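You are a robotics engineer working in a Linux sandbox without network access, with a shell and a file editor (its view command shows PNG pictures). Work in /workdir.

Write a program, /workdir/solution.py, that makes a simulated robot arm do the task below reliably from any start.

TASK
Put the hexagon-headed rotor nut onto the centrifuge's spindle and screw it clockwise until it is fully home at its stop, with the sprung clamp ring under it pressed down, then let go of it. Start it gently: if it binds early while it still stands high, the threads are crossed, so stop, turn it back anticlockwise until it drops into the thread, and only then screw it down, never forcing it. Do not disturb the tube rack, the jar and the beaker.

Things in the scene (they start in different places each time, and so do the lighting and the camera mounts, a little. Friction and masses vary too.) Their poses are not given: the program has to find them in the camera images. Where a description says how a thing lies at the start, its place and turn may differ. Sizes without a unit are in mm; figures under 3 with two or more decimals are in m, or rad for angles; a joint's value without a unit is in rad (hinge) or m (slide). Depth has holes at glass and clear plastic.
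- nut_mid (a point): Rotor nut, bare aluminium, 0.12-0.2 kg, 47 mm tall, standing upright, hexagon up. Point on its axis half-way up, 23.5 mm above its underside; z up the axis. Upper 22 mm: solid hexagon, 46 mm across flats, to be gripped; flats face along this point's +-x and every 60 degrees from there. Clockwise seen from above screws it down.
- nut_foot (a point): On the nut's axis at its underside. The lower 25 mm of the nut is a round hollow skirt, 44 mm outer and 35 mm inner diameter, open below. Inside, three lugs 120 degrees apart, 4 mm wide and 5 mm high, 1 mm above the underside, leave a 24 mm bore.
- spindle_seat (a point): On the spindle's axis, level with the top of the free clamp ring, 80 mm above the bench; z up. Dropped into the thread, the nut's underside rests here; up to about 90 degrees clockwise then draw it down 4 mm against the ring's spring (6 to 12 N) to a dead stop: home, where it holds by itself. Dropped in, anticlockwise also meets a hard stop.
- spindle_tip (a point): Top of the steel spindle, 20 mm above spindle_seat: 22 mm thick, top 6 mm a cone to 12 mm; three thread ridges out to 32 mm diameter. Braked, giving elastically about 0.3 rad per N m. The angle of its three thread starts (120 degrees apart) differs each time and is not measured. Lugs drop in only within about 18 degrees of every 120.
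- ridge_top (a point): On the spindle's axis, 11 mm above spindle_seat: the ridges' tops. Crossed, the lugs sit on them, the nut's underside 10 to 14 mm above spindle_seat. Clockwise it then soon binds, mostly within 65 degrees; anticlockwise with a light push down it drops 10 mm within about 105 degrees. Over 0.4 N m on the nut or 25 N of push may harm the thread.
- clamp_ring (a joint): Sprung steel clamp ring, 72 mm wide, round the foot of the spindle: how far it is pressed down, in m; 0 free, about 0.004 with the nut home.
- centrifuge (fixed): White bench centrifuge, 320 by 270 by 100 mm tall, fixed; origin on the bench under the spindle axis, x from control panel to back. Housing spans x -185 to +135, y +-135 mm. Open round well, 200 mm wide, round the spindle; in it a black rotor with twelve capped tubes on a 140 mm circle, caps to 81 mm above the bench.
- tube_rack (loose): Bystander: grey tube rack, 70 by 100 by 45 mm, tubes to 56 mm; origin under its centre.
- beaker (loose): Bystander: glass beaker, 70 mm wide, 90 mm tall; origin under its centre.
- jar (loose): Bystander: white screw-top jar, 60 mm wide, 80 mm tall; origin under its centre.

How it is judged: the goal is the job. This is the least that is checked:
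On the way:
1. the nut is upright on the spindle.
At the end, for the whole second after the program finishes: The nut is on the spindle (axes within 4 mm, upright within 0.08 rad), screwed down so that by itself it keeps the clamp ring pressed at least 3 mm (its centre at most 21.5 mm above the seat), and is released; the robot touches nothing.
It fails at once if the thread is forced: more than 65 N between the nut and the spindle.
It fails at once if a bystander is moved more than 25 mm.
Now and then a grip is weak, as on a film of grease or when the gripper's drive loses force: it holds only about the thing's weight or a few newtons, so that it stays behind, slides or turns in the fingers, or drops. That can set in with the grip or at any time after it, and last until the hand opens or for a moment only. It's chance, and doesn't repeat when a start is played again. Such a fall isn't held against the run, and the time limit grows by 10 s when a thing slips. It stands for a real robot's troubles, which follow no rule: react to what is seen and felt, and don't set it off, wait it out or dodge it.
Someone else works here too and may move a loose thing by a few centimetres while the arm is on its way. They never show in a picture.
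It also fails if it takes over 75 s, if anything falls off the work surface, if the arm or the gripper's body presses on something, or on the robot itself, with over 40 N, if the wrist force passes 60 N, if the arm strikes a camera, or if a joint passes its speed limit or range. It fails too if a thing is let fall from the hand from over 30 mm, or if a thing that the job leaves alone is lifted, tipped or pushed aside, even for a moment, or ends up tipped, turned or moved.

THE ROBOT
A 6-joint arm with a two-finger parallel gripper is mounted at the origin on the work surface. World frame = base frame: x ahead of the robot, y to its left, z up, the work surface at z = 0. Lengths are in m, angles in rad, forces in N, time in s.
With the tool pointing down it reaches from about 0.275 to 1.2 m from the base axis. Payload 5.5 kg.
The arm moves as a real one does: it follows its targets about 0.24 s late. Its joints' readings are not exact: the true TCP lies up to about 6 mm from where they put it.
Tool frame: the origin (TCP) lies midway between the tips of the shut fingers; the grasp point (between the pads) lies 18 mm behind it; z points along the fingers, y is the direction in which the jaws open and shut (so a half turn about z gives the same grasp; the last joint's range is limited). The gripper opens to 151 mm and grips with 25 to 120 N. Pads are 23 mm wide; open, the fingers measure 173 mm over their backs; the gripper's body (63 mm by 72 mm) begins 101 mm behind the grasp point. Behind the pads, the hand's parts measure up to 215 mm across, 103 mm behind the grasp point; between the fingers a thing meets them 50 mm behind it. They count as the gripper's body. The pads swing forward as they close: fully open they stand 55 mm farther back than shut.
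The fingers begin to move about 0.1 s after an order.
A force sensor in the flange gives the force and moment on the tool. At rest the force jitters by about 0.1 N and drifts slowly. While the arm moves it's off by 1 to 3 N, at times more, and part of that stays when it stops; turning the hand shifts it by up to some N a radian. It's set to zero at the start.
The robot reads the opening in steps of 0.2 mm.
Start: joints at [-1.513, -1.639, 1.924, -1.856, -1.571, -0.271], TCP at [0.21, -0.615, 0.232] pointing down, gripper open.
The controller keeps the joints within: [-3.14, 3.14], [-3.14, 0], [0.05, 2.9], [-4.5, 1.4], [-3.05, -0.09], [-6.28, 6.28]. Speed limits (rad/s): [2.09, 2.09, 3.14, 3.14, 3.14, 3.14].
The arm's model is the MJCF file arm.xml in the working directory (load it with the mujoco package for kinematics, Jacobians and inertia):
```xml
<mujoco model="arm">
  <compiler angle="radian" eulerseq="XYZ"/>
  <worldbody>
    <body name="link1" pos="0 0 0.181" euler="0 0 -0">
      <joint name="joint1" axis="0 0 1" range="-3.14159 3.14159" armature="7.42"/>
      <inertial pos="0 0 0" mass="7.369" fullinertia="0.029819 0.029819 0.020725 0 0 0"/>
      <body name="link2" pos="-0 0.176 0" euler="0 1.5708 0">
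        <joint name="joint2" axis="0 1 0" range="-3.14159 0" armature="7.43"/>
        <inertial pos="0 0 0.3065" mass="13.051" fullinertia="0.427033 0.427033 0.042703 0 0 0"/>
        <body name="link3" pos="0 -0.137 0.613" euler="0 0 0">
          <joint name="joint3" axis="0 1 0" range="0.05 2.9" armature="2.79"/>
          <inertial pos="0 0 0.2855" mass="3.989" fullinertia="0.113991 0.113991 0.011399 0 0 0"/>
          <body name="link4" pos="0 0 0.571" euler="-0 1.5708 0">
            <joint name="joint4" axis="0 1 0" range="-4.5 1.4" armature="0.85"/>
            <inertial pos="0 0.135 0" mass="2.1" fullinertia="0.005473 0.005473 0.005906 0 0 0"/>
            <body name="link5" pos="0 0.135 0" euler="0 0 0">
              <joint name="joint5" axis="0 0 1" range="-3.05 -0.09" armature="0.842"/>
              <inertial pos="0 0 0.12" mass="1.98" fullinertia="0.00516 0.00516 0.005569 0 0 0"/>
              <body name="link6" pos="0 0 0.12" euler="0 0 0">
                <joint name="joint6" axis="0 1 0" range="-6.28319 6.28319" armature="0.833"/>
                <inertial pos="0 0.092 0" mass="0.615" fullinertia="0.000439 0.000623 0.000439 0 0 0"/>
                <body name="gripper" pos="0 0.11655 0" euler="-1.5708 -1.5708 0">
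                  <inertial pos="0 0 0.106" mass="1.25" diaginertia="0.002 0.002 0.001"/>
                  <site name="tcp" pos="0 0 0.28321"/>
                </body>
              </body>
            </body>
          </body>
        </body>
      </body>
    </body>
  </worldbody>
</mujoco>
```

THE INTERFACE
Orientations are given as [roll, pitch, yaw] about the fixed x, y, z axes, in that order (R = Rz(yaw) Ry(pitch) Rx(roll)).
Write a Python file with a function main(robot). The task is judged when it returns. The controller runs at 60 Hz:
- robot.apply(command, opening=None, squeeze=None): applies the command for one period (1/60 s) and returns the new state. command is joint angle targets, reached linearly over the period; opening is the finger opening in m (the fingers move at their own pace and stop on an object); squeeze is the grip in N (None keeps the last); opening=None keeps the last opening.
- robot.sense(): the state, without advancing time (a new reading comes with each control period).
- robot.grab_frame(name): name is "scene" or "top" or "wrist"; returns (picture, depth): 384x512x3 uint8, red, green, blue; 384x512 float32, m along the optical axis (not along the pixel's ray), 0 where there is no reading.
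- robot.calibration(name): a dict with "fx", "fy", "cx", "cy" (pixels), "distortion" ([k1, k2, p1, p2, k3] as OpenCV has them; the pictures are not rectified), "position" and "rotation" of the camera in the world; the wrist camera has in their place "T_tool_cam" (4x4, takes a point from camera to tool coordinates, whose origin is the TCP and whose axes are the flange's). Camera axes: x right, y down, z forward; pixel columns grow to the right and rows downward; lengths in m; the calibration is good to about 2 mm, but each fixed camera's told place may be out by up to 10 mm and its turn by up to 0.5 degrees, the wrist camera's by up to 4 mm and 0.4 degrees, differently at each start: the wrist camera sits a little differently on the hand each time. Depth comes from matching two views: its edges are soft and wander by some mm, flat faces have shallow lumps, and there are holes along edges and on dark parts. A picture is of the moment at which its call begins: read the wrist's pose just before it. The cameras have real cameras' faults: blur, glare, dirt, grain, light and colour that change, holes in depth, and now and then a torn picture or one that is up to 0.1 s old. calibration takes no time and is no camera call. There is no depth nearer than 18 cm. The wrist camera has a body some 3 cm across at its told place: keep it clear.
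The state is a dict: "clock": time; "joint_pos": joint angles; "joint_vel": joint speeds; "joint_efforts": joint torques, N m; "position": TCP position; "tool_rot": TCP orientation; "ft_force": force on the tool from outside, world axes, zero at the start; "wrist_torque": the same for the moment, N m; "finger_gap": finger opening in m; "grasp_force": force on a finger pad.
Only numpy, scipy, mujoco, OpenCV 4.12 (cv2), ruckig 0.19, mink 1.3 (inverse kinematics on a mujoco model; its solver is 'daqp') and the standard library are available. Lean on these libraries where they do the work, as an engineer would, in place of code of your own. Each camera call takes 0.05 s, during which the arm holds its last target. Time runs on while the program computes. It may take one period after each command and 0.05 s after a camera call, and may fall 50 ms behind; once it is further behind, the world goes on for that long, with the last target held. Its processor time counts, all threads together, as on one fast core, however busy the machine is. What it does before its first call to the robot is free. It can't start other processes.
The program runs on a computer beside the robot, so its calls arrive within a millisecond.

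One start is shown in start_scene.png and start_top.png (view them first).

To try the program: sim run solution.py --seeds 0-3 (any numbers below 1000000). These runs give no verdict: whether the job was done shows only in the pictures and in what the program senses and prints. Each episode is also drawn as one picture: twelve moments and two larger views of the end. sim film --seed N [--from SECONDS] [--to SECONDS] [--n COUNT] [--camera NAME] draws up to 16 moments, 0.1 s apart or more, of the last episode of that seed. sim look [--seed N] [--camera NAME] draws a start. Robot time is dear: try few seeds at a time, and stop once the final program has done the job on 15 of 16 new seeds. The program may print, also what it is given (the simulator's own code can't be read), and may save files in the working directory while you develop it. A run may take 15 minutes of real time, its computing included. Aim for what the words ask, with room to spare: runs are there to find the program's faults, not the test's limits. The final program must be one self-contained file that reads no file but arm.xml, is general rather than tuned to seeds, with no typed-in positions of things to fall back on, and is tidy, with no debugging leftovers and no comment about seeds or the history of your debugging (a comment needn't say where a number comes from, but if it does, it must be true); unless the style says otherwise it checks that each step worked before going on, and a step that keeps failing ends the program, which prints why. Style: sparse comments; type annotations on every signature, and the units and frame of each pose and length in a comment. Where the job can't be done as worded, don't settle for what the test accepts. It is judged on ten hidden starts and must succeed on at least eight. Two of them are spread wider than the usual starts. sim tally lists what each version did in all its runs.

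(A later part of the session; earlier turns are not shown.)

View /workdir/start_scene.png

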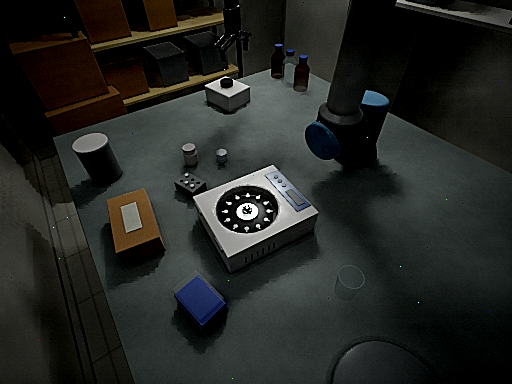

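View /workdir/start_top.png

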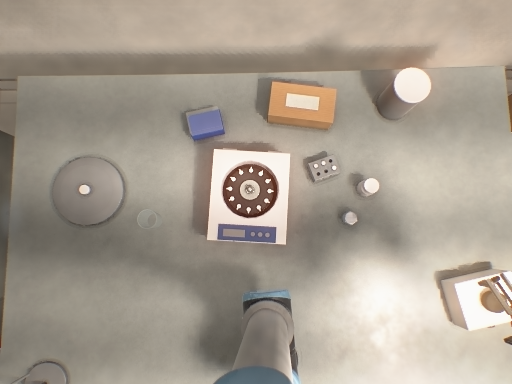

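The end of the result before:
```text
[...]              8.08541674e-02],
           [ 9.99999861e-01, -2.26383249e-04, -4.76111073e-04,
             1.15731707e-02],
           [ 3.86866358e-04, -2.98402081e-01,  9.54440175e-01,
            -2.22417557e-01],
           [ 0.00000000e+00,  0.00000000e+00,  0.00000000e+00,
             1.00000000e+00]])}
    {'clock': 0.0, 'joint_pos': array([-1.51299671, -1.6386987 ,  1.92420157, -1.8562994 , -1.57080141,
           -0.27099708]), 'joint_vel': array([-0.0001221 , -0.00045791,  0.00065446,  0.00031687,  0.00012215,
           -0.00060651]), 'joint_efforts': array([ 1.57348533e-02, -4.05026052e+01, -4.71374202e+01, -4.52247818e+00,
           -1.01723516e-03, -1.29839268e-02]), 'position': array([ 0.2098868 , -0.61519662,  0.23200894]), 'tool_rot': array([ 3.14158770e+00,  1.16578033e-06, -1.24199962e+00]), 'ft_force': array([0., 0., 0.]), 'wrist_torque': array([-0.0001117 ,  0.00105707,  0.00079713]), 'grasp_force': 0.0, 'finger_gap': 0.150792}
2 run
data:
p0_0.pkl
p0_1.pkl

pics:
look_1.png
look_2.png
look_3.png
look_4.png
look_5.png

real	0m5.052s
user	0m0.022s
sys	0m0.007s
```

```bash
cd /workdir; python -c "import matplotlib" ; cat > dev/v0.py <<'E'
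import pickle,numpy as np,cv2
from scipy.spatial.transform import Rotation as Ro
def cloud(dep,c,T):
    K=np.array([[c['fx'],0,c['cx']],[0,c['fy'],c['cy']],[0,0,1]])
    u,v=np.meshgrid(np.arange(512.),np.arange(384.))
    r=cv2.undistortPoints(np.stack([u,v],-1).reshape(-1,1,2),K,c['distortion']).reshape(384,512,2)
    P=np.dstack([r,np.ones((384,512))])*dep[...,None]
    return P@T[:3,:3].T+T[:3,3]
rows=[]
for k in (0,1):
    d=pickle.load(open(f'data/p0_{k}.pkl','rb'));row=[]
    for n in ('top','scene'):
        c=d[n+'_c'];T=np.eye(4);T[:3,:3]=Ro.from_euler('xyz',c['rotation']).as_matrix();T[:3,3]=c['position']
        P=cloud(d[n][0][1],c,T)
        im=cv2.applyColorMap(np.clip((P[...,2]+.02)/.14*255,0,255).astype(np.uint8),cv2.COLORMAP_TURBO);im[d[n][0][1]==0]=0
        row.append(cv2.resize(im,None,fx=1.8,fy=1.8,interpolation=0))
    rows.append(np.hstack(row))
cv2.imwrite('pics/v.png',np.vstack(rows))
E
python dev/v0.py
```

View /workdir/pics/v.png

```text
Traceback (most recent call last):
  File "<string>", line 1, in <module>
    import matplotlib
ModuleNotFoundError: No module named 'matplotlib'
```

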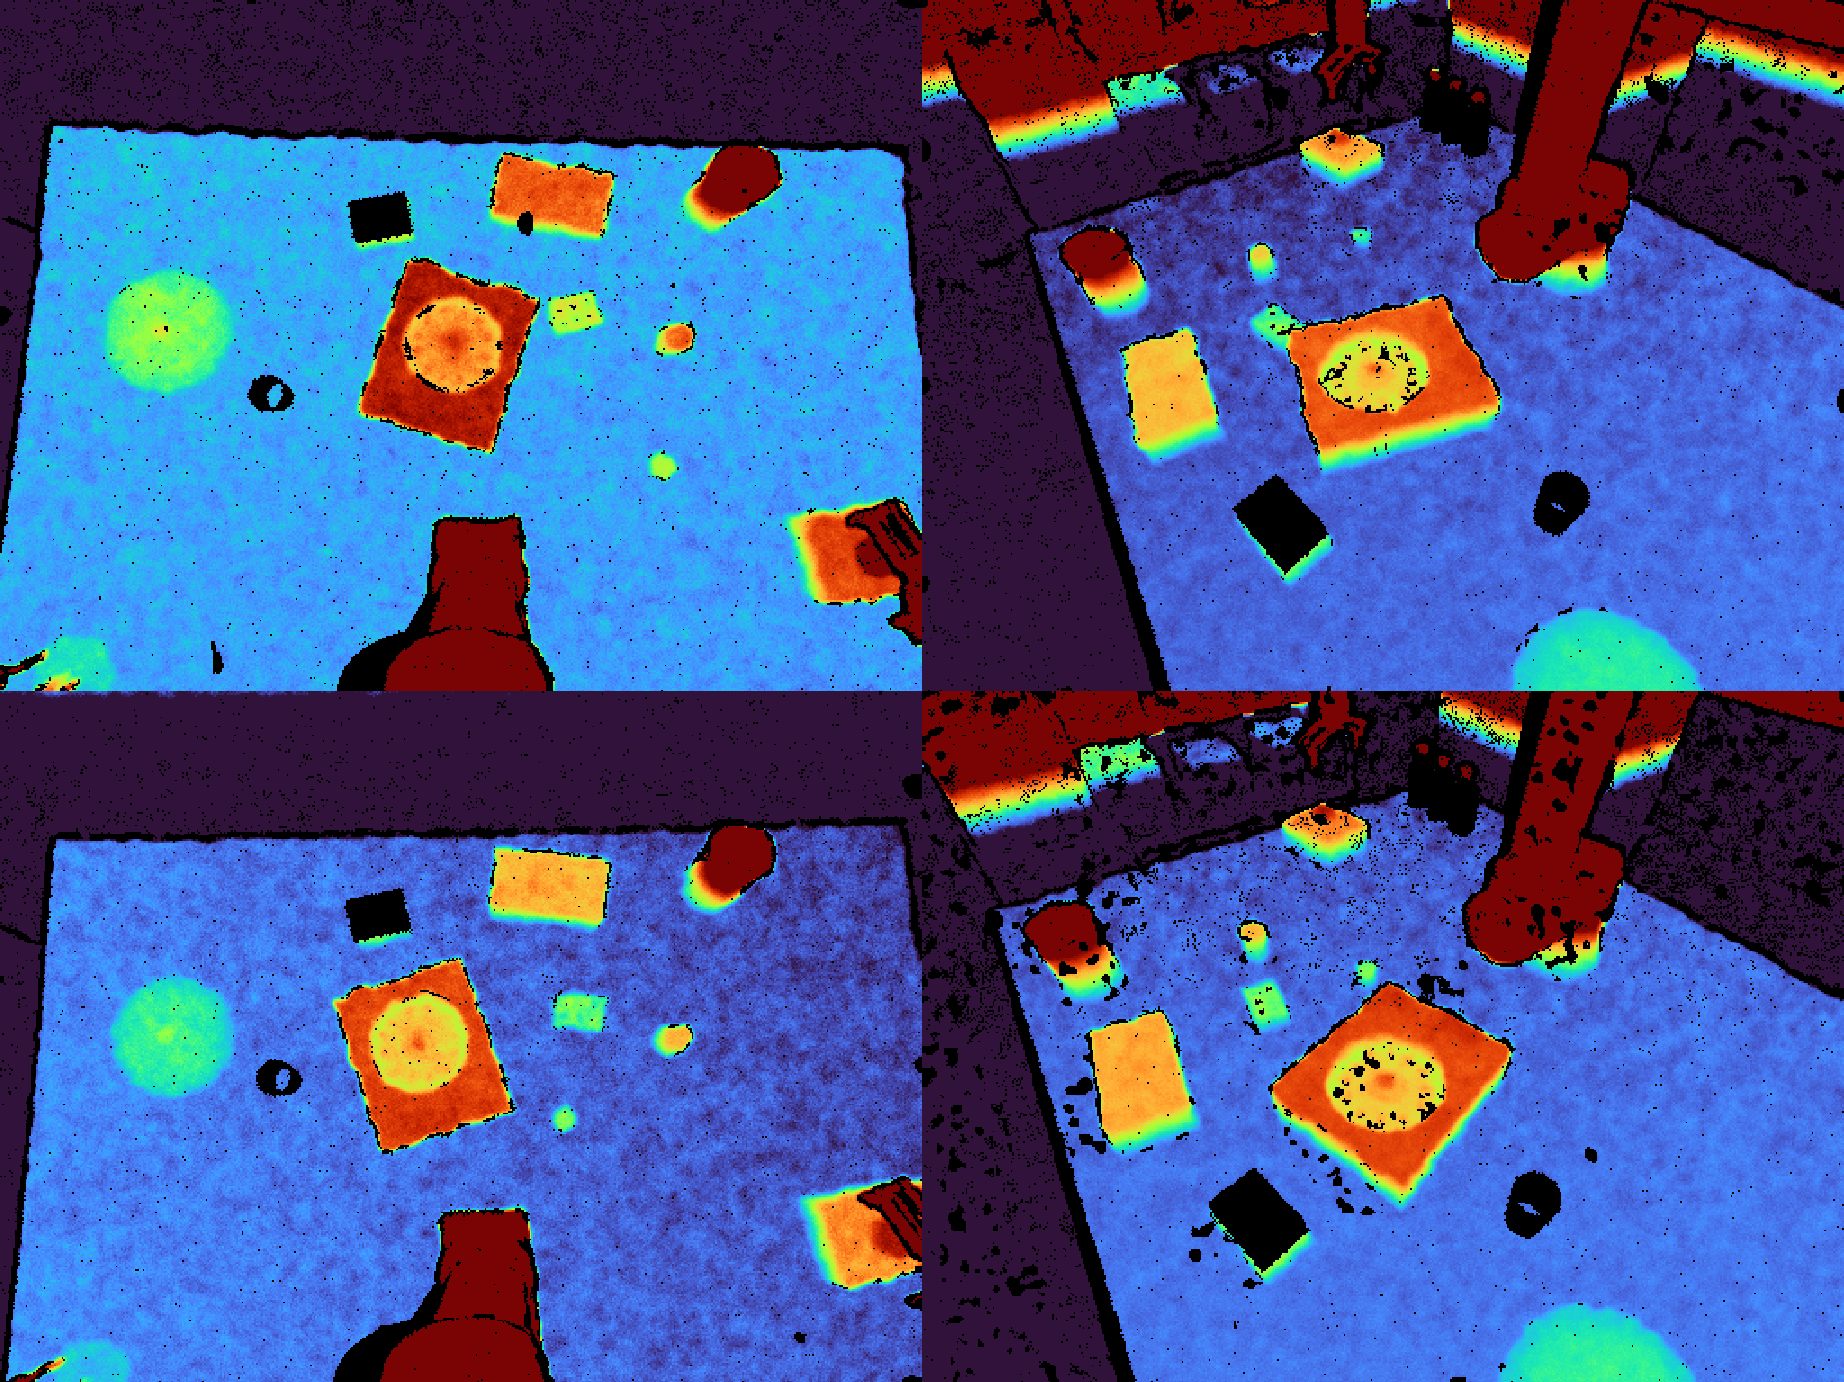

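```bash
cd /workdir; cat > dev/rec.py <<'E'
import numpy as np, pickle, os, time
class Rec:
    def __init__(s,r): s.r=r; s.log=[]; s.frames=[]; s.cal={n:r.calibration(n) for n in('top','scene','wrist')}; s.marks=[]
    def apply(s,q,opening=None,squeeze=None):
        st=s.r.apply(q,opening=opening,squeeze=squeeze); s.log.append((np.array(q),st)); return st
    def sense(s): return s.r.sense()
    def calibration(s,n): return s.r.calibration(n)
    def grab_frame(s,n):
        st=s.r.sense(); f=s.r.grab_frame(n); s.frames.append((n,st,f)); return f
    def save(s,tag):
        key='%04d'%(int(abs(s.cal['top']['position'][0])*1e7)%10000)
        pickle.dump(dict(log=s.log,frames=s.frames,cal=s.cal),open(f'/workdir/data/{tag}_{key}.pkl','wb')); print('saved',tag,key)
E
cat > dev/base.py <<'E'
from __future__ import annotations
import cv2, mink, mujoco, numpy as np, ruckig
from scipy.spatial.transform import Rotation
DT=1/60
def pose_matrix(p,rpy):
    T=np.eye(4);T[:3,:3]=Rotation.from_euler('xyz',rpy).as_matrix();T[:3,3]=p;return T
class Arm:
    def __init__(s,robot):
        s.robot=robot; s.cfg=mink.Configuration(mujoco.MjModel.from_xml_path('arm.xml'))
        s.task=mink.FrameTask('tcp','site',1.,1.); s.state=robot.sense(); s.cfg.update(s.state['joint_pos'])
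        s.t=np.r_[s.state['position'],s.state['tool_rot'][2]]
    def step(s,t,**k):
        s.t=np.array(t); s.task.set_target(mink.SE3.from_matrix(pose_matrix(t[:3],[np.pi,0,t[3]])))
        for _ in range(2): s.cfg.integrate_inplace(mink.solve_ik(s.cfg,[s.task],1.,'daqp',1e-9),1.)
        s.state=s.robot.apply(s.cfg.q.copy(),**k)
    def hold(s,T,**k):
        for _ in range(int(T*60)): s.step(s.t,**k)
    def move(s,g,v=.4,w=2.2):
        i=ruckig.InputParameter(4);i.current_position=list(s.t);i.target_position=list(g)
        i.max_velocity=[v,v,v,w];i.max_acceleration=[1,1,1,6];i.max_jerk=[6,6,6,40];i.synchronization=ruckig.Synchronization.Phase
        tr=ruckig.Trajectory(4);ruckig.Ruckig(4).calculate(i,tr)
        for t in np.arange(DT,tr.duration+DT,DT): s.step(tr.at_time(min(t,tr.duration))[0])
def rays(c):
    K=np.array([[c['fx'],0,c['cx']],[0,c['fy'],c['cy']],[0,0,1]])
    u,v=np.meshgrid(np.arange(512.),np.arange(384.))
    r=cv2.undistortPoints(np.stack([u,v],-1).reshape(-1,1,2),K,c['distortion']).reshape(384,512,2)
    return np.dstack([r,np.ones((384,512))])
def survey(dep,c):
    T=pose_matrix(c['position'],c['rotation']);P=(rays(c)*dep[...,None])[dep>0]@T[:3,:3].T+T[:3,3]
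    B=P[::13];B=B[np.abs(B[:,2])<.03];A=np.c_[B[:,:2],np.ones(len(B))];k=np.ones(len(B),bool)
    for tol in(.012,.006,.005):
        co=np.linalg.lstsq(A[k],B[k,2],rcond=None)[0];k=np.abs(A@co-B[:,2])<tol
    P[:,2]-=P[:,:2]@co[:2]+co[2]
    C=.005;ij=np.floor((P[:,:2]-[0,-.8])/C).astype(int);k=(ij>=0).all(1)&(ij<[240,320]).all(1)
    H=np.full((240,320),-1,np.float32);np.maximum.at(H,tuple(ij[k].T),P[k,2])
    V=(H>-.5).astype(np.float32)
    def fr(m,a,b):
        r=np.hypot(*np.mgrid[-30:31,-30:31])*C;K=((r>=a)&(r<b)).astype(np.float32)
        return cv2.filter2D(m.astype(np.float32)*V,-1,K)/np.maximum(cv2.filter2D(V,-1,K),.4*K.sum())
    sn=fr(abs(H-.045)<.01,0,.017)*fr(H<.02,.036,.05)
    sc=fr(abs(H-.1)<.01,.105,.13)*fr(abs(H-.07)<.02,.04,.095)
    out=[]
    for s_ in(sn,sc):
        i=np.unravel_index(np.argmax(cv2.GaussianBlur(s_,(0,0),1)),H.shape);out.append((np.array(i)+.5)*C+[0,-.8]);print(out[-1],s_[i])
    return out
E
cat > dev/p1.py <<'E'
import sys; sys.path.insert(0,'/workdir/dev')
from base import *; from rec import Rec
def main(r):
    r=Rec(r); a=Arm(r)
    nut,sp=survey(r.grab_frame('top')[1],r.calibration('top')); r.grab_frame('scene')
    def look():
        a.hold(.6); r.grab_frame('wrist'); r.grab_frame('wrist')
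    a.move([*sp,.17,-1.57]); a.hold(.1,opening=.09); look()
    a.move([*sp,.17,0]); look()
    a.move([*sp,.17,1.57]); look()
    a.move([*sp,.17,-.5],w=.6); a.hold(.6)
    a.step(a.t+[0,0,0,.02]); a.hold(.8); a.step(a.t+[0,0,.002,0]); a.hold(.8)
    a.move([*nut,.17,-.5]); look()
    a.move([*nut,.09,-.5]); look()
    a.move([*nut,.09,2.64]); look()
    r.save('p1')
E
python - <<'E'
import sys; sys.path.insert(0,'dev')
from base import *; import pickle
for k in (0,1):
    d=pickle.load(open(f'data/p0_{k}.pkl','rb'))
    for n in('top','scene'): survey(d[n][0][1],d[n+'_c'])
E
sim run dev/p1.py --seeds 1-2
```

```text
[ 0.3625 -0.3675] 1.0
[0.5975 0.0675] 0.9878214
[ 0.3525 -0.3625] 0.8821918
[0.5925 0.0725] 0.99017406
[ 0.4225 -0.1425] 1.0
[0.5775 0.1475] 0.98840344
[ 0.4325 -0.1625] 0.96825397
[0.5875 0.1375] 0.9873897
seed 1: ran (20.74 s, 0.14 s of it while the program computed)
  peaks (forces smoothed over 0.04 s; joint_speed as a share of its limit): {'wrist_N': 1.87, 'joint_speed': 0.7}
  printed:
    [ 0.4225 -0.1425] 1.0
    [0.5775 0.1475] 0.98840344
    saved p1 1827
seed 2: ran (20.82 s, 0.05 s of it while the program computed)
  peaks (forces smoothed over 0.04 s; joint_speed as a share of its limit): {'wrist_N': 1.88, 'joint_speed': 0.7}; upsets: ['nut was moved 19 mm at 14.5 s']
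  printed:
    [ 0.3625 -0.3675] 1.0
    [0.5975 0.0675] 0.9878214
    saved p1 1187
seed 1 drawn, picture: /workdir/pics/film_4_1.png
seed 2 drawn, picture: /workdir/pics/film_4_2.png
2 run
```

```bash
cd /workdir; cat > dev/plot.py <<'E'
import numpy as np,cv2
COL=[(0,0,220),(0,150,0),(220,0,0),(0,0,0),(200,0,200),(0,150,200)]
def plot(panels,t,fn,W=1700,Hh=210):
    ims=[]
    for name,Y in panels:
        Y=np.asarray(Y).reshape(len(t),-1);im=np.full((Hh,W,3),255,np.uint8);lo,hi=Y.min(),Y.max();hi+=1e-9
        st=10**np.floor(np.log10((hi-lo)/3)); st*=5 if (hi-lo)/st>20 else 2 if (hi-lo)/st>9 else 1
        fy=lambda y:Hh-12-(y-lo)/(hi-lo)*(Hh-24);fx=lambda x:60+(x-t[0])/(t[-1]-t[0])*(W-70)
        for y in np.arange(np.ceil(lo/st)*st,hi,st):
            cv2.line(im,(60,int(fy(y))),(W,int(fy(y))),(220,)*3);cv2.putText(im,'%.4g'%round(y,8),(2,int(fy(y))+4),0,.4,(0,0,0))
        for x in np.arange(np.ceil(t[0]),t[-1]):
            cv2.line(im,(int(fx(x)),0),(int(fx(x)),Hh),(220,)*3);cv2.putText(im,'%d'%x,(int(fx(x)),Hh-2),0,.4,(0,0,0))
        for j in range(Y.shape[1]): cv2.polylines(im,[np.c_[fx(t),fy(Y[:,j])].astype(np.int32)],False,COL[j],1,cv2.LINE_AA)
        cv2.putText(im,name,(70,14),0,.5,(0,0,0));im[-1]=0;ims.append(im)
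    cv2.imwrite(fn,np.vstack(ims))
E
cat > dev/v1.py <<'E'
import sys; sys.path.insert(0,'dev')
from base import *; import pickle; from plot import plot
for key in('1827','1187'):
    d=pickle.load(open(f'data/p1_{key}.pkl','rb'));c=d['cal']['wrist'];R=rays(c);a=[];b=[]
    for n,s,(im,dep) in d['frames'][2::2]:
        T=pose_matrix(s['position'],s['tool_rot'])@c['T_tool_cam'];P=(R*dep[...,None])@T[:3,:3].T+T[:3,3]
        h=cv2.applyColorMap(np.clip((P[...,2]+.01)/.12*255,0,255).astype(np.uint8),cv2.COLORMAP_TURBO);h[dep==0]=0
        a.append(im[...,::-1]);b.append(h)
    cv2.imwrite(f'pics/w_{key}.png',np.vstack([np.hstack(a[:3]),np.hstack(b[:3]),np.hstack(a[3:]),np.hstack(b[3:])]))
    L=d['log'];g=lambda k:np.array([s[k] for q,s in L]);t=g('clock');q=np.array([q for q,s in L])
    plot([('pos',g('position')),('yaw',g('tool_rot')[:,2]),('F',g('ft_force')),('M',g('wrist_torque')),('eff6',g('joint_efforts')[:,5])],t,f'pics/f_{key}.png')
    i=np.where(np.abs(np.diff(q[:,5])+.02)<1e-4)[0]; i=[k for k in i if abs(q[k,5]-q[k-1,5])<1e-6][0]
    print(np.round((g('joint_pos')[i:i+40,5]-q[i,5])/-.02,2)); print(np.round((g('position')[i+49:i+89,2]-.17)/.002,2))
E
python dev/v1.py
```

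View /workdir/pics/w_1827.png

View /workdir/pics/w_1187.png

View /workdir/pics/f_1827.png

View /workdir/pics/f_1187.png

```text
[0.03 0.03 0.03 0.02 0.04 0.06 0.11 0.17 0.23 0.29 0.36 0.42 0.47 0.53
 0.58 0.62 0.66 0.7  0.73 0.76 0.79 0.82 0.84 0.86 0.87 0.89 0.9  0.91
 0.93 0.93 0.94 0.95 0.96 0.96 0.97 0.97 0.97 0.98 0.98 0.98]
[-0.    0.    0.    0.    0.01  0.03  0.07  0.12  0.19  0.26  0.33  0.39
  0.46  0.52  0.57  0.63  0.67  0.71  0.74  0.77  0.8   0.82  0.85  0.87
  0.88  0.9   0.91  0.92  0.93  0.94  0.95  0.95  0.96  0.97  0.97  0.97
  0.98  0.98  0.98  0.98]
[0.03 0.03 0.03 0.02 0.04 0.06 0.11 0.17 0.23 0.29 0.36 0.42 0.47 0.53
 0.58 0.62 0.66 0.7  0.73 0.76 0.79 0.82 0.84 0.86 0.87 0.89 0.9  0.91
 0.93 0.93 0.94 0.95 0.96 0.96 0.97 0.97 0.97 0.98 0.98 0.98]
[-0.   -0.    0.    0.    0.01  0.03  0.07  0.12  0.19  0.25  0.32  0.39
  0.46  0.52  0.57  0.62  0.67  0.71  0.74  0.77  0.8   0.82  0.85  0.86
  0.88  0.9   0.91  0.92  0.93  0.94  0.95  0.95  0.96  0.97  0.97  0.97
  0.98  0.98  0.98  0.98]
```

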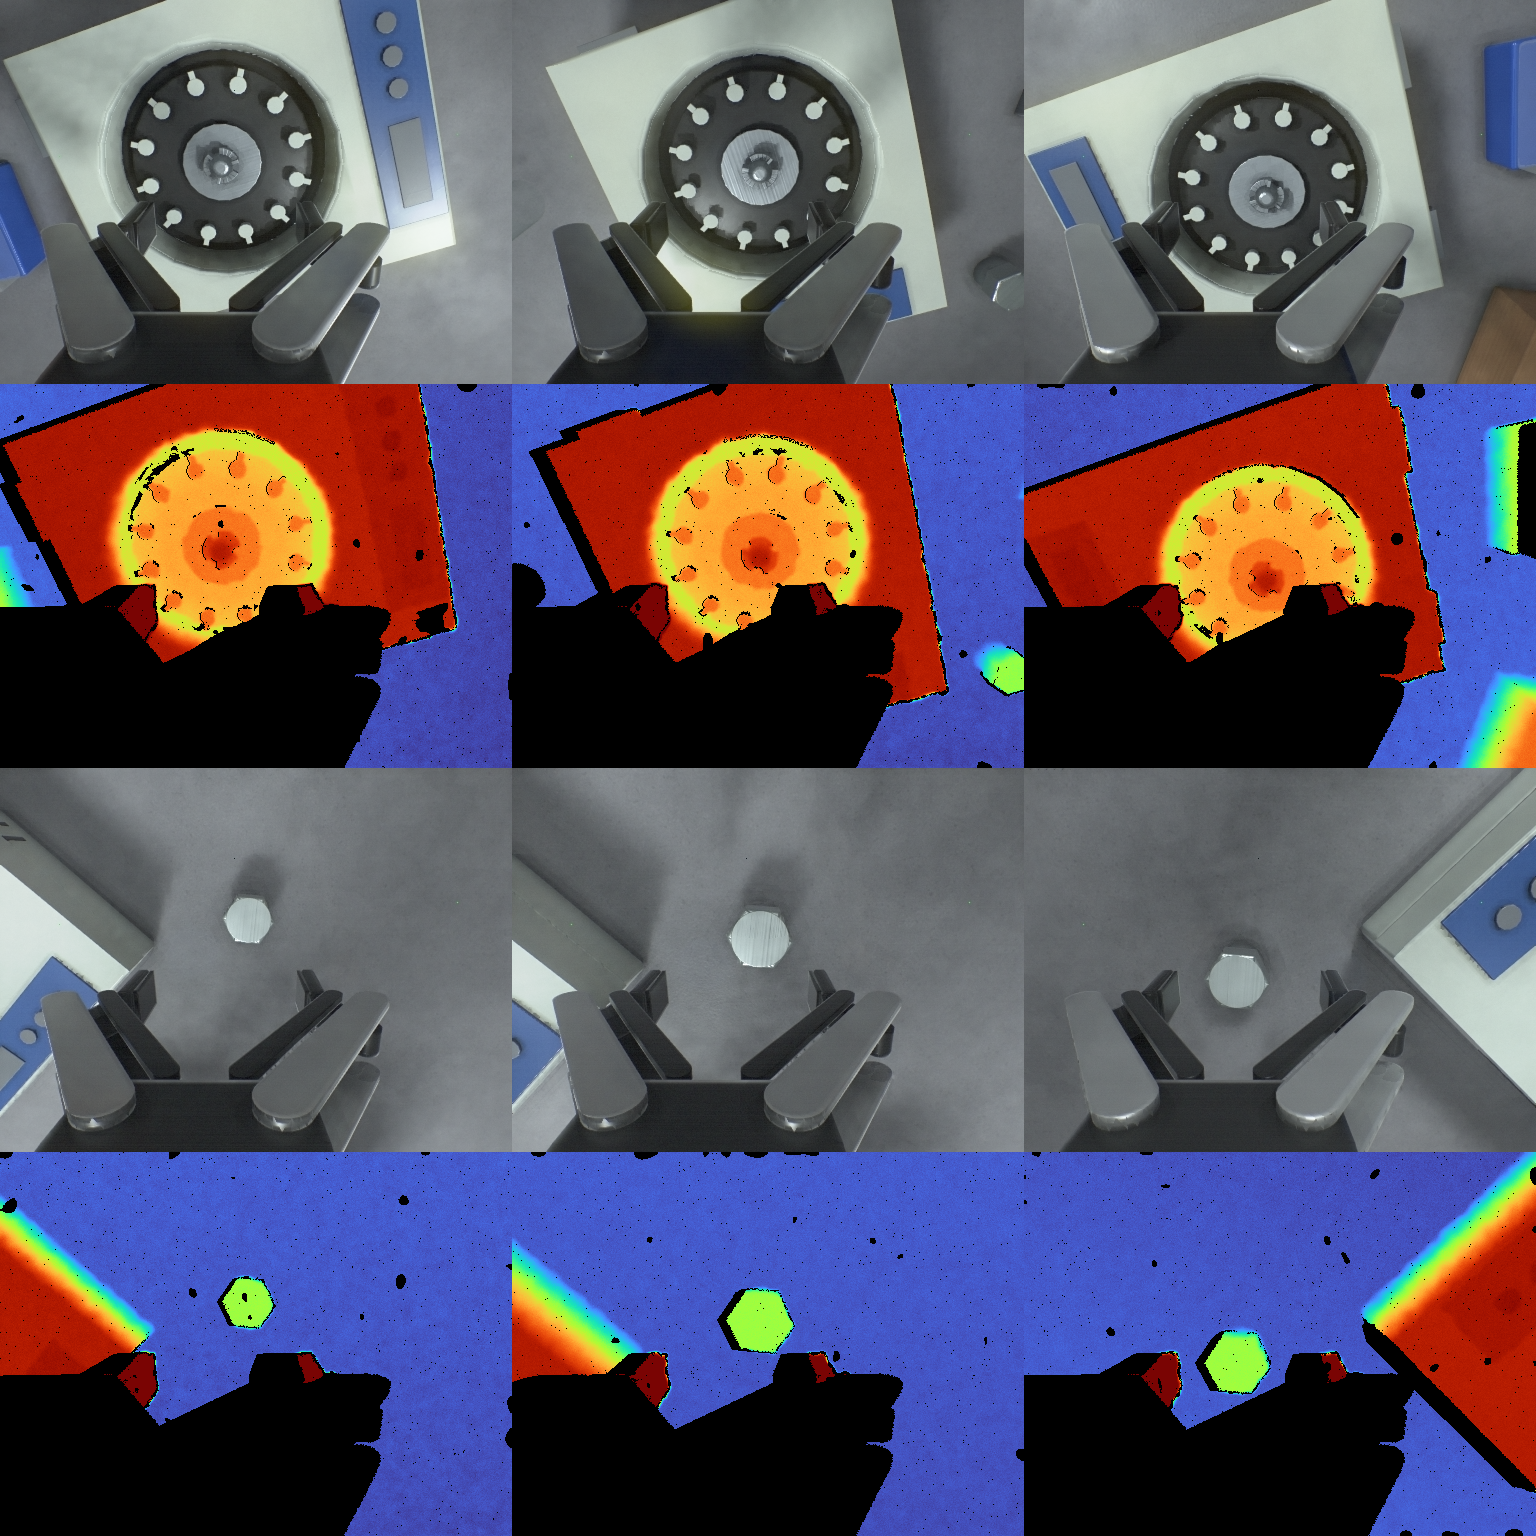

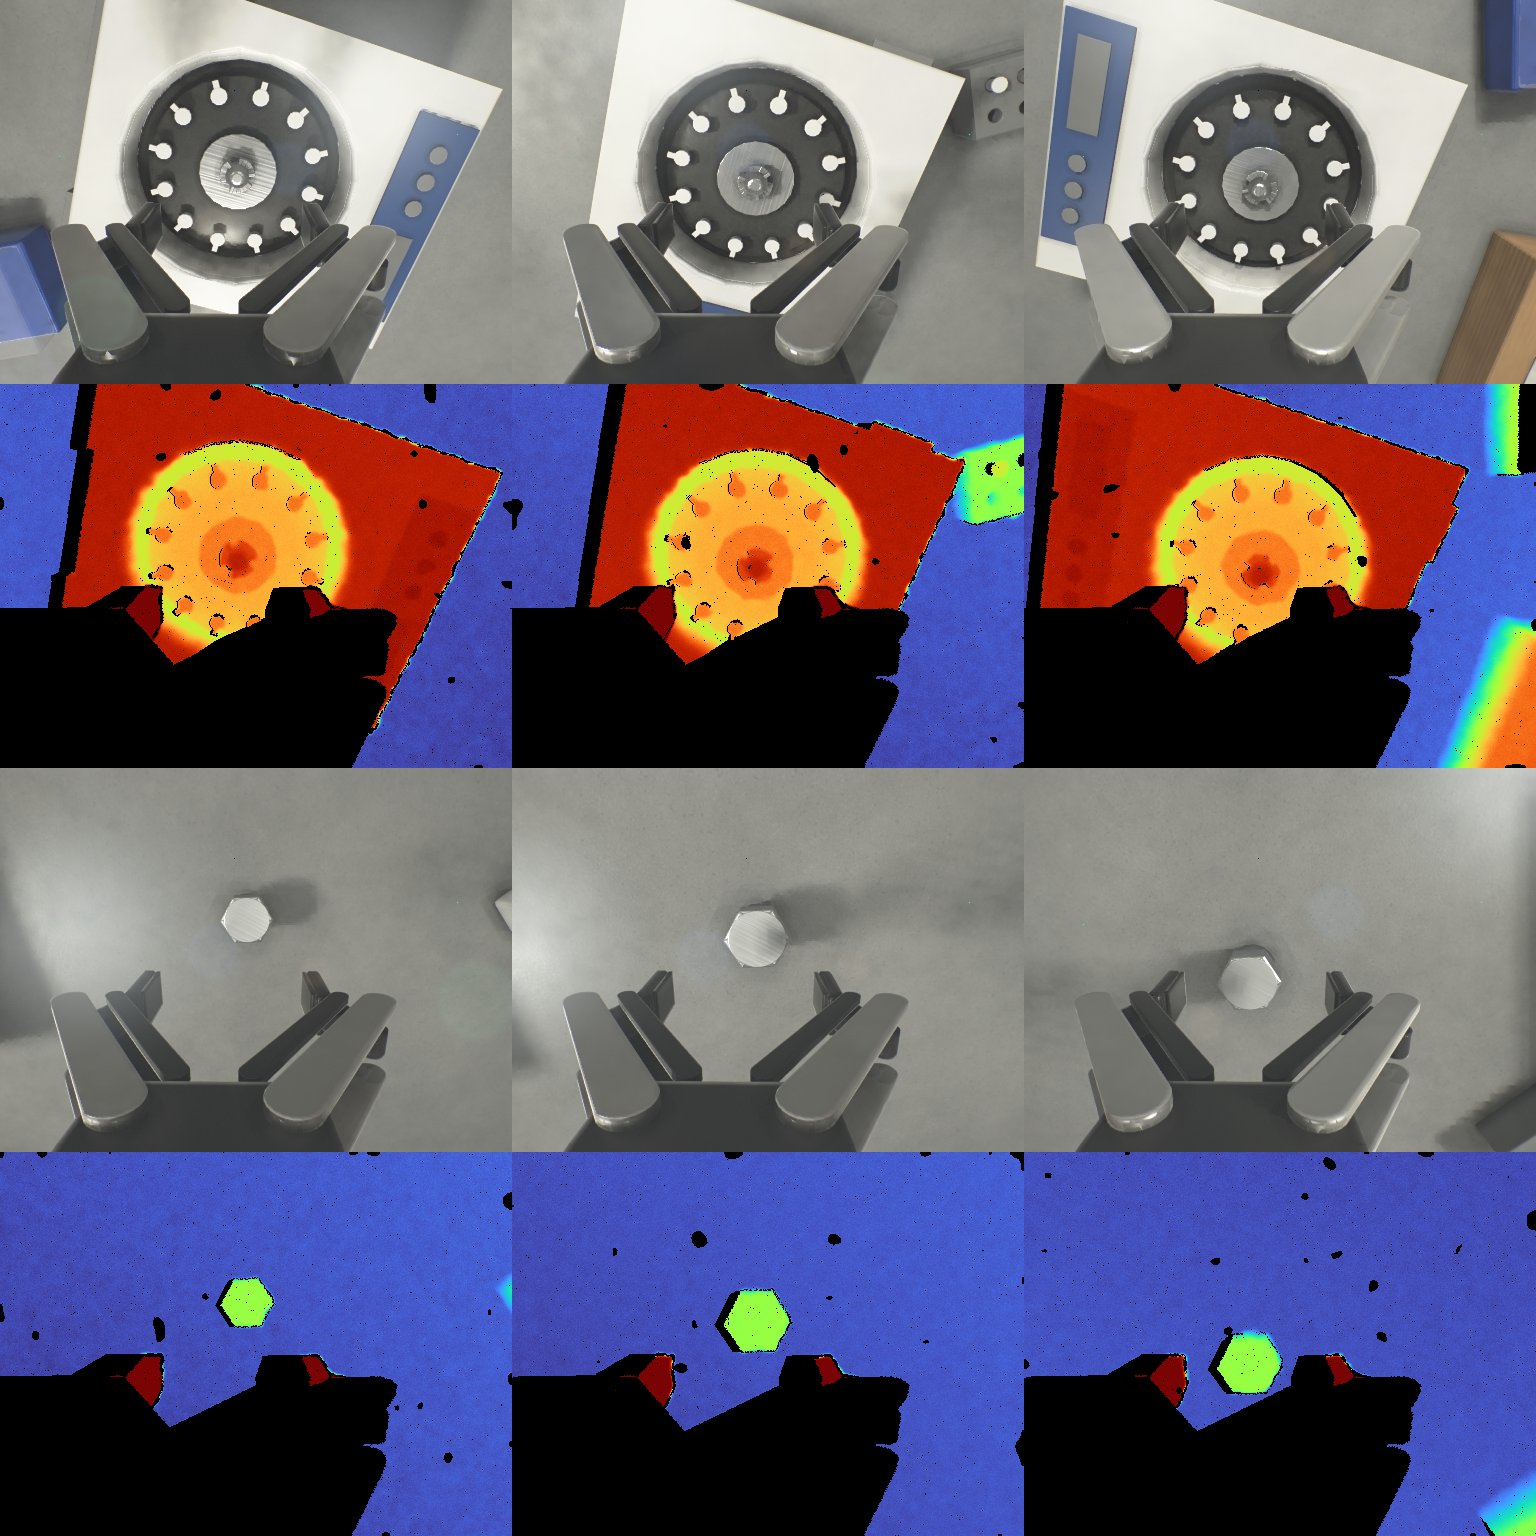

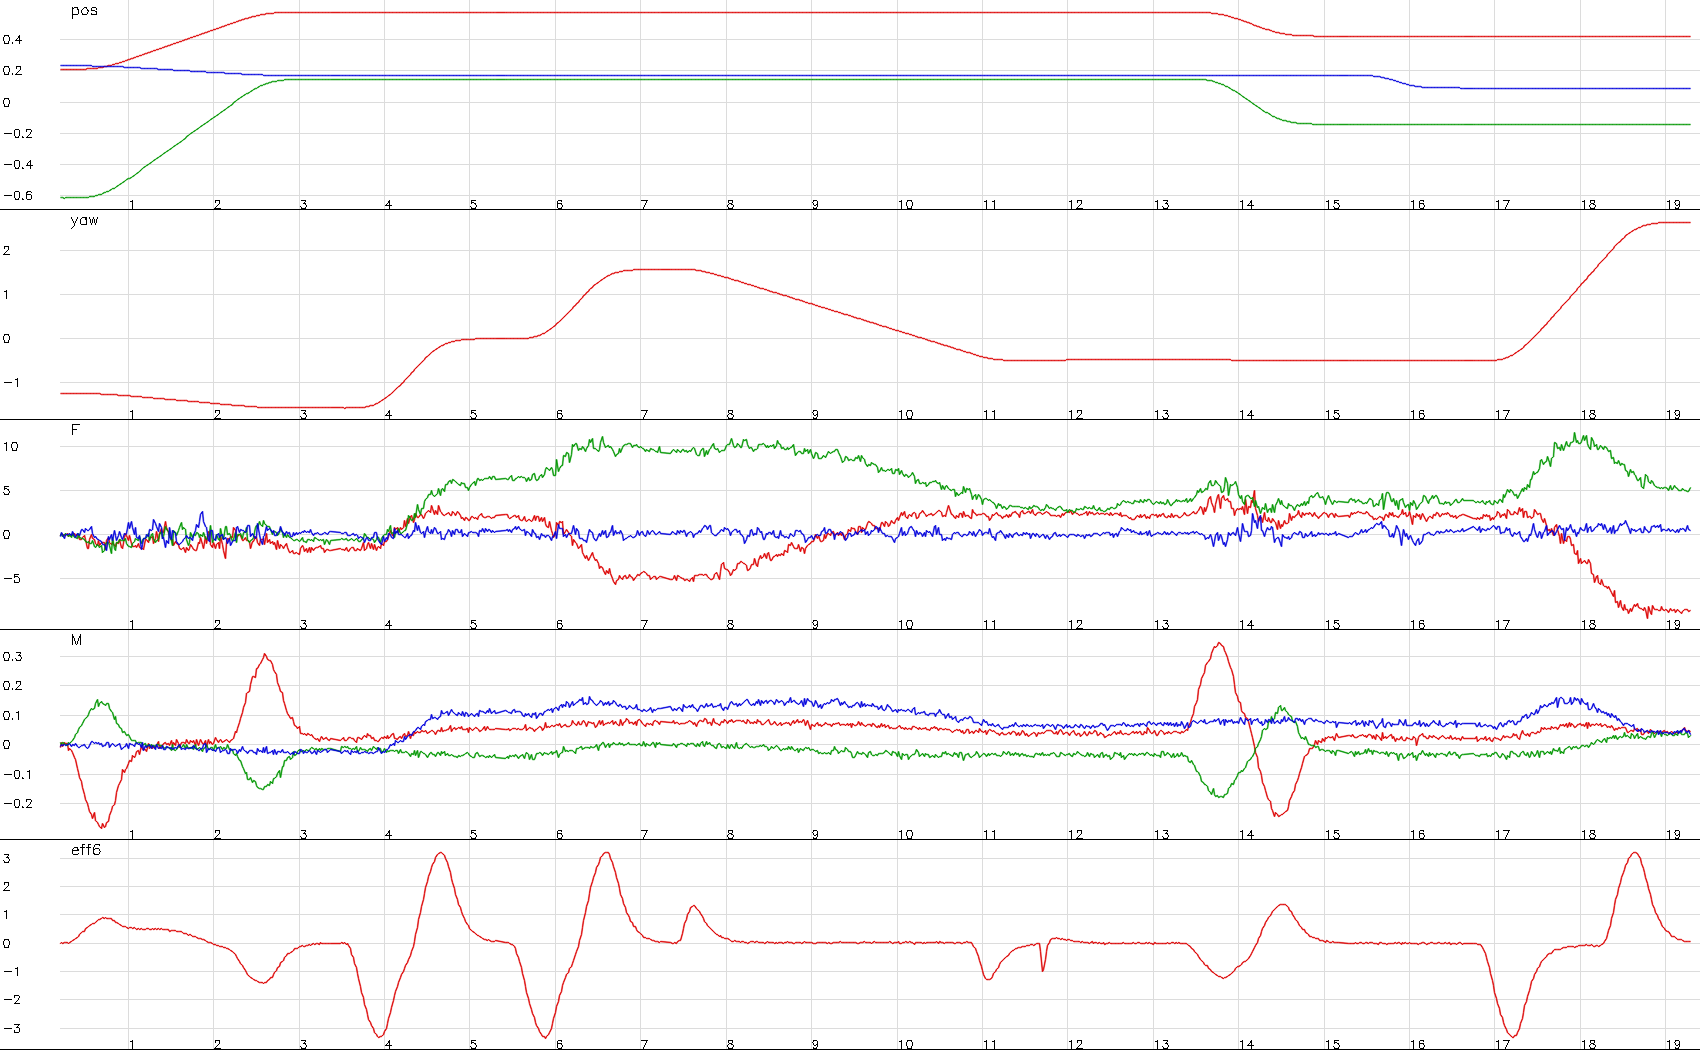

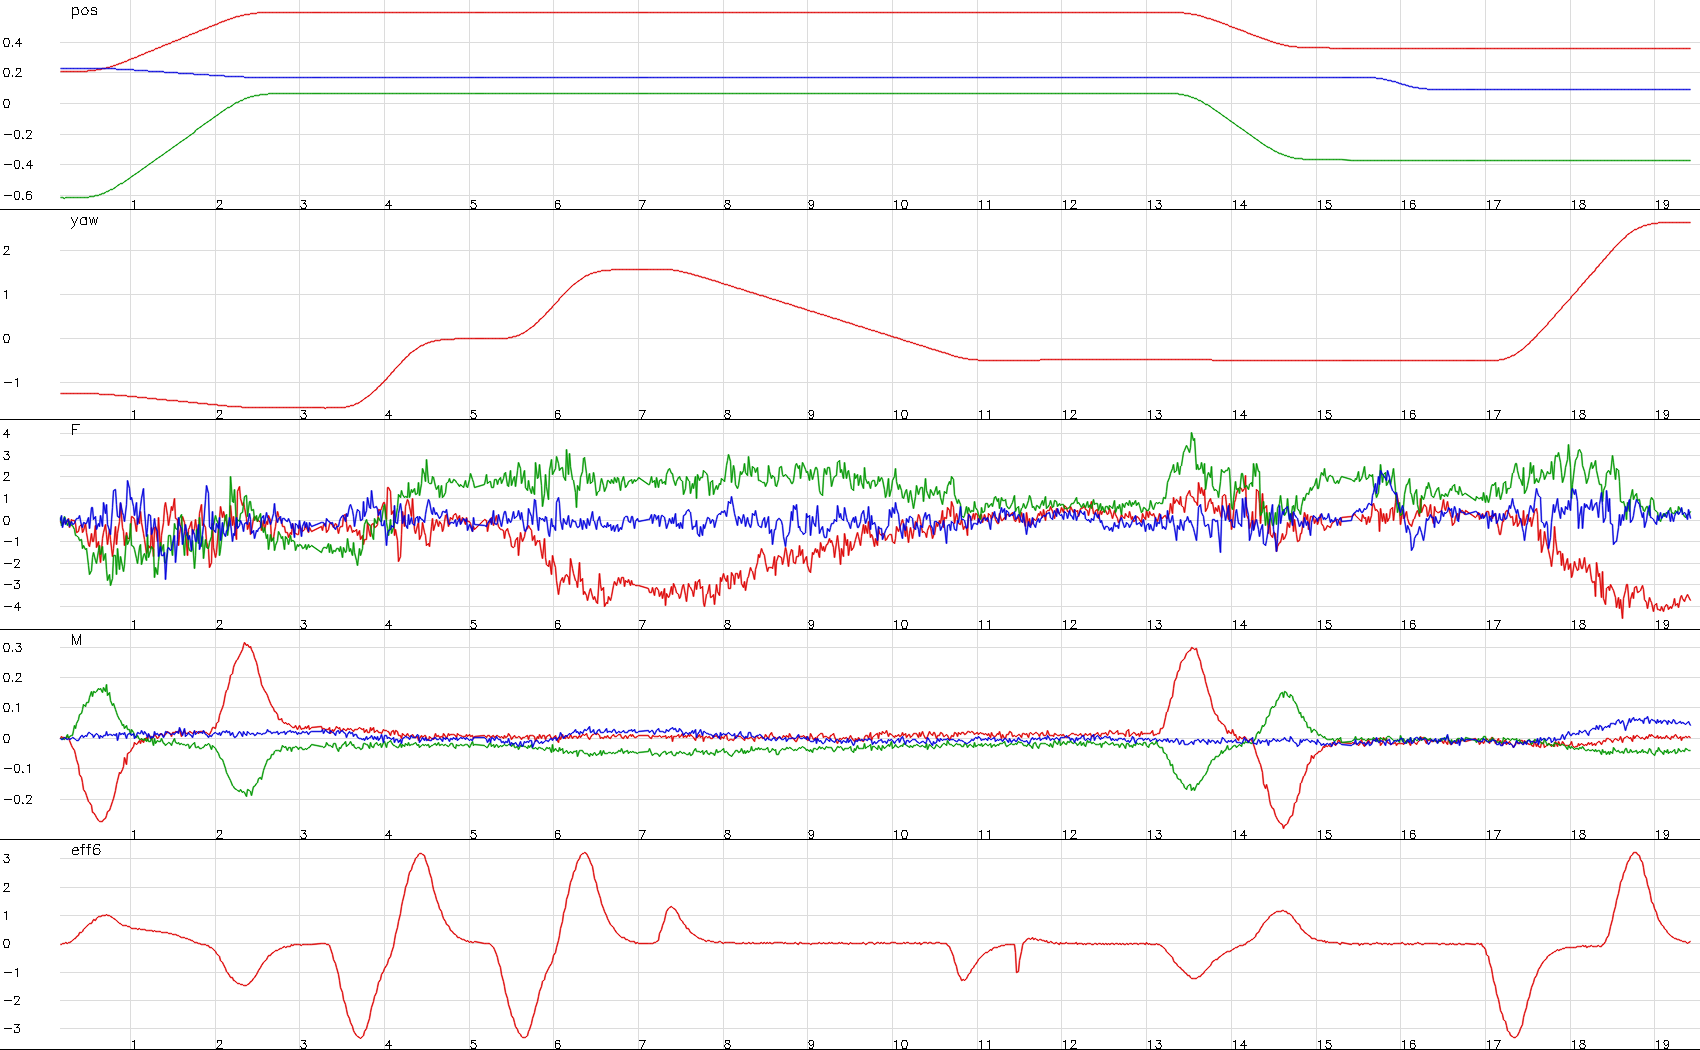

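```bash
cd /workdir; cat > dev/v2.py <<'E'
import sys; sys.path.insert(0,'dev')
from base import *; import pickle
rows=[]
for key in('1827','1187'):
    d=pickle.load(open(f'data/p1_{key}.pkl','rb'));c=d['cal']['wrist'];R=rays(c);a=[];b=[]
    K=np.array([[c['fx'],0,c['cx']],[0,c['fy'],c['cy']],[0,0,1]])
    for i,(n,s,(im,dep)) in enumerate(d['frames'][2::2]):
        T=pose_matrix(s['position'],s['tool_rot'])@c['T_tool_cam'];P=(R*dep[...,None])@T[:3,:3].T+T[:3,3];P[dep==0]=-1
        r=np.linalg.norm(P[...,:2]-s['position'][:2],axis=2)
        if i<3:
            m=(r<.06)&(P[...,2]>.0785)&(P[...,2]<.11);c0=np.median(P[m],0)[:2];r=np.linalg.norm(P[...,:2]-c0,axis=2);z=np.median(P[(r>.022)&(r<.032),2]);ref=np.median(P[(r>.11)&(r<.13)&(P[...,2]<.12),2]);print(z,ref,np.median(P[(r>.04)&(r<.055),2]),P[r<.01,2].max())
        else:
            m=(r<.06)&(P[...,2]>.04)&(P[...,2]<.06);c0=P[m].mean(0)[:2];z=np.median(P[m,2]);print(c0,z,np.median(P[(r<.1)&(abs(P[...,2])<.02),2]))
        g=(np.mgrid[:300,:300].transpose(1,2,0)-150)*.0003*[1,1]
        W=np.dstack([c0+g,np.full((300,300),z)]);C=(W-T[:3,3])@T[:3,:3]
        uv=cv2.projectPoints(C.reshape(-1,3),np.zeros(3),np.zeros(3),K,c['distortion'])[0].reshape(300,300,2).astype(np.float32)
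        a.append(cv2.remap(im[...,::-1].copy(),uv,None,cv2.INTER_CUBIC))
        h=cv2.applyColorMap(np.clip((P[...,2]-z+.02)/.04*255,0,255).astype(np.uint8),cv2.COLORMAP_TURBO);h[dep==0]=0
        b.append(cv2.remap(h,uv,None,0))
    rows+=[np.hstack(a),np.hstack(b)]
cv2.imwrite('pics/v.png',np.vstack(rows))
E
python dev/v2.py
```

View /workdir/pics/v.png

```text
0.08189000541729957 0.10207130451358967 0.07404399563010766 0.10398481375640117
0.08194726267991931 0.10239669931494189 0.0739283879430645 0.10347741122901422
0.08166144504392342 0.10186316955532346 0.07400947616982184 0.10374563374885659
[ 0.43367061 -0.16000098] 0.049076651054382 0.001704174103909717
[ 0.43373119 -0.16050732] 0.04915261454228903 0.0017648568399468156
[ 0.42850622 -0.16609388] 0.049120507003765745 0.0013745203506192738
0.08090364134567471 0.10110559515100809 0.07316489652810834 0.10266548914973717
0.0808811263281844 0.10155767207432481 0.07320931056978414 0.10249673953983296
0.08086546930666244 0.10089906497891205 0.07315822469147362 0.1031343606005839
[ 0.37439545 -0.3839882 ] 0.048327423549474224 0.0007661374031219803
[ 0.37444585 -0.3832371 ] 0.048110599753303285 0.0007598430385445942
[ 0.37438415 -0.3833172 ] 0.04807499925179176 0.0005461023167680212
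```

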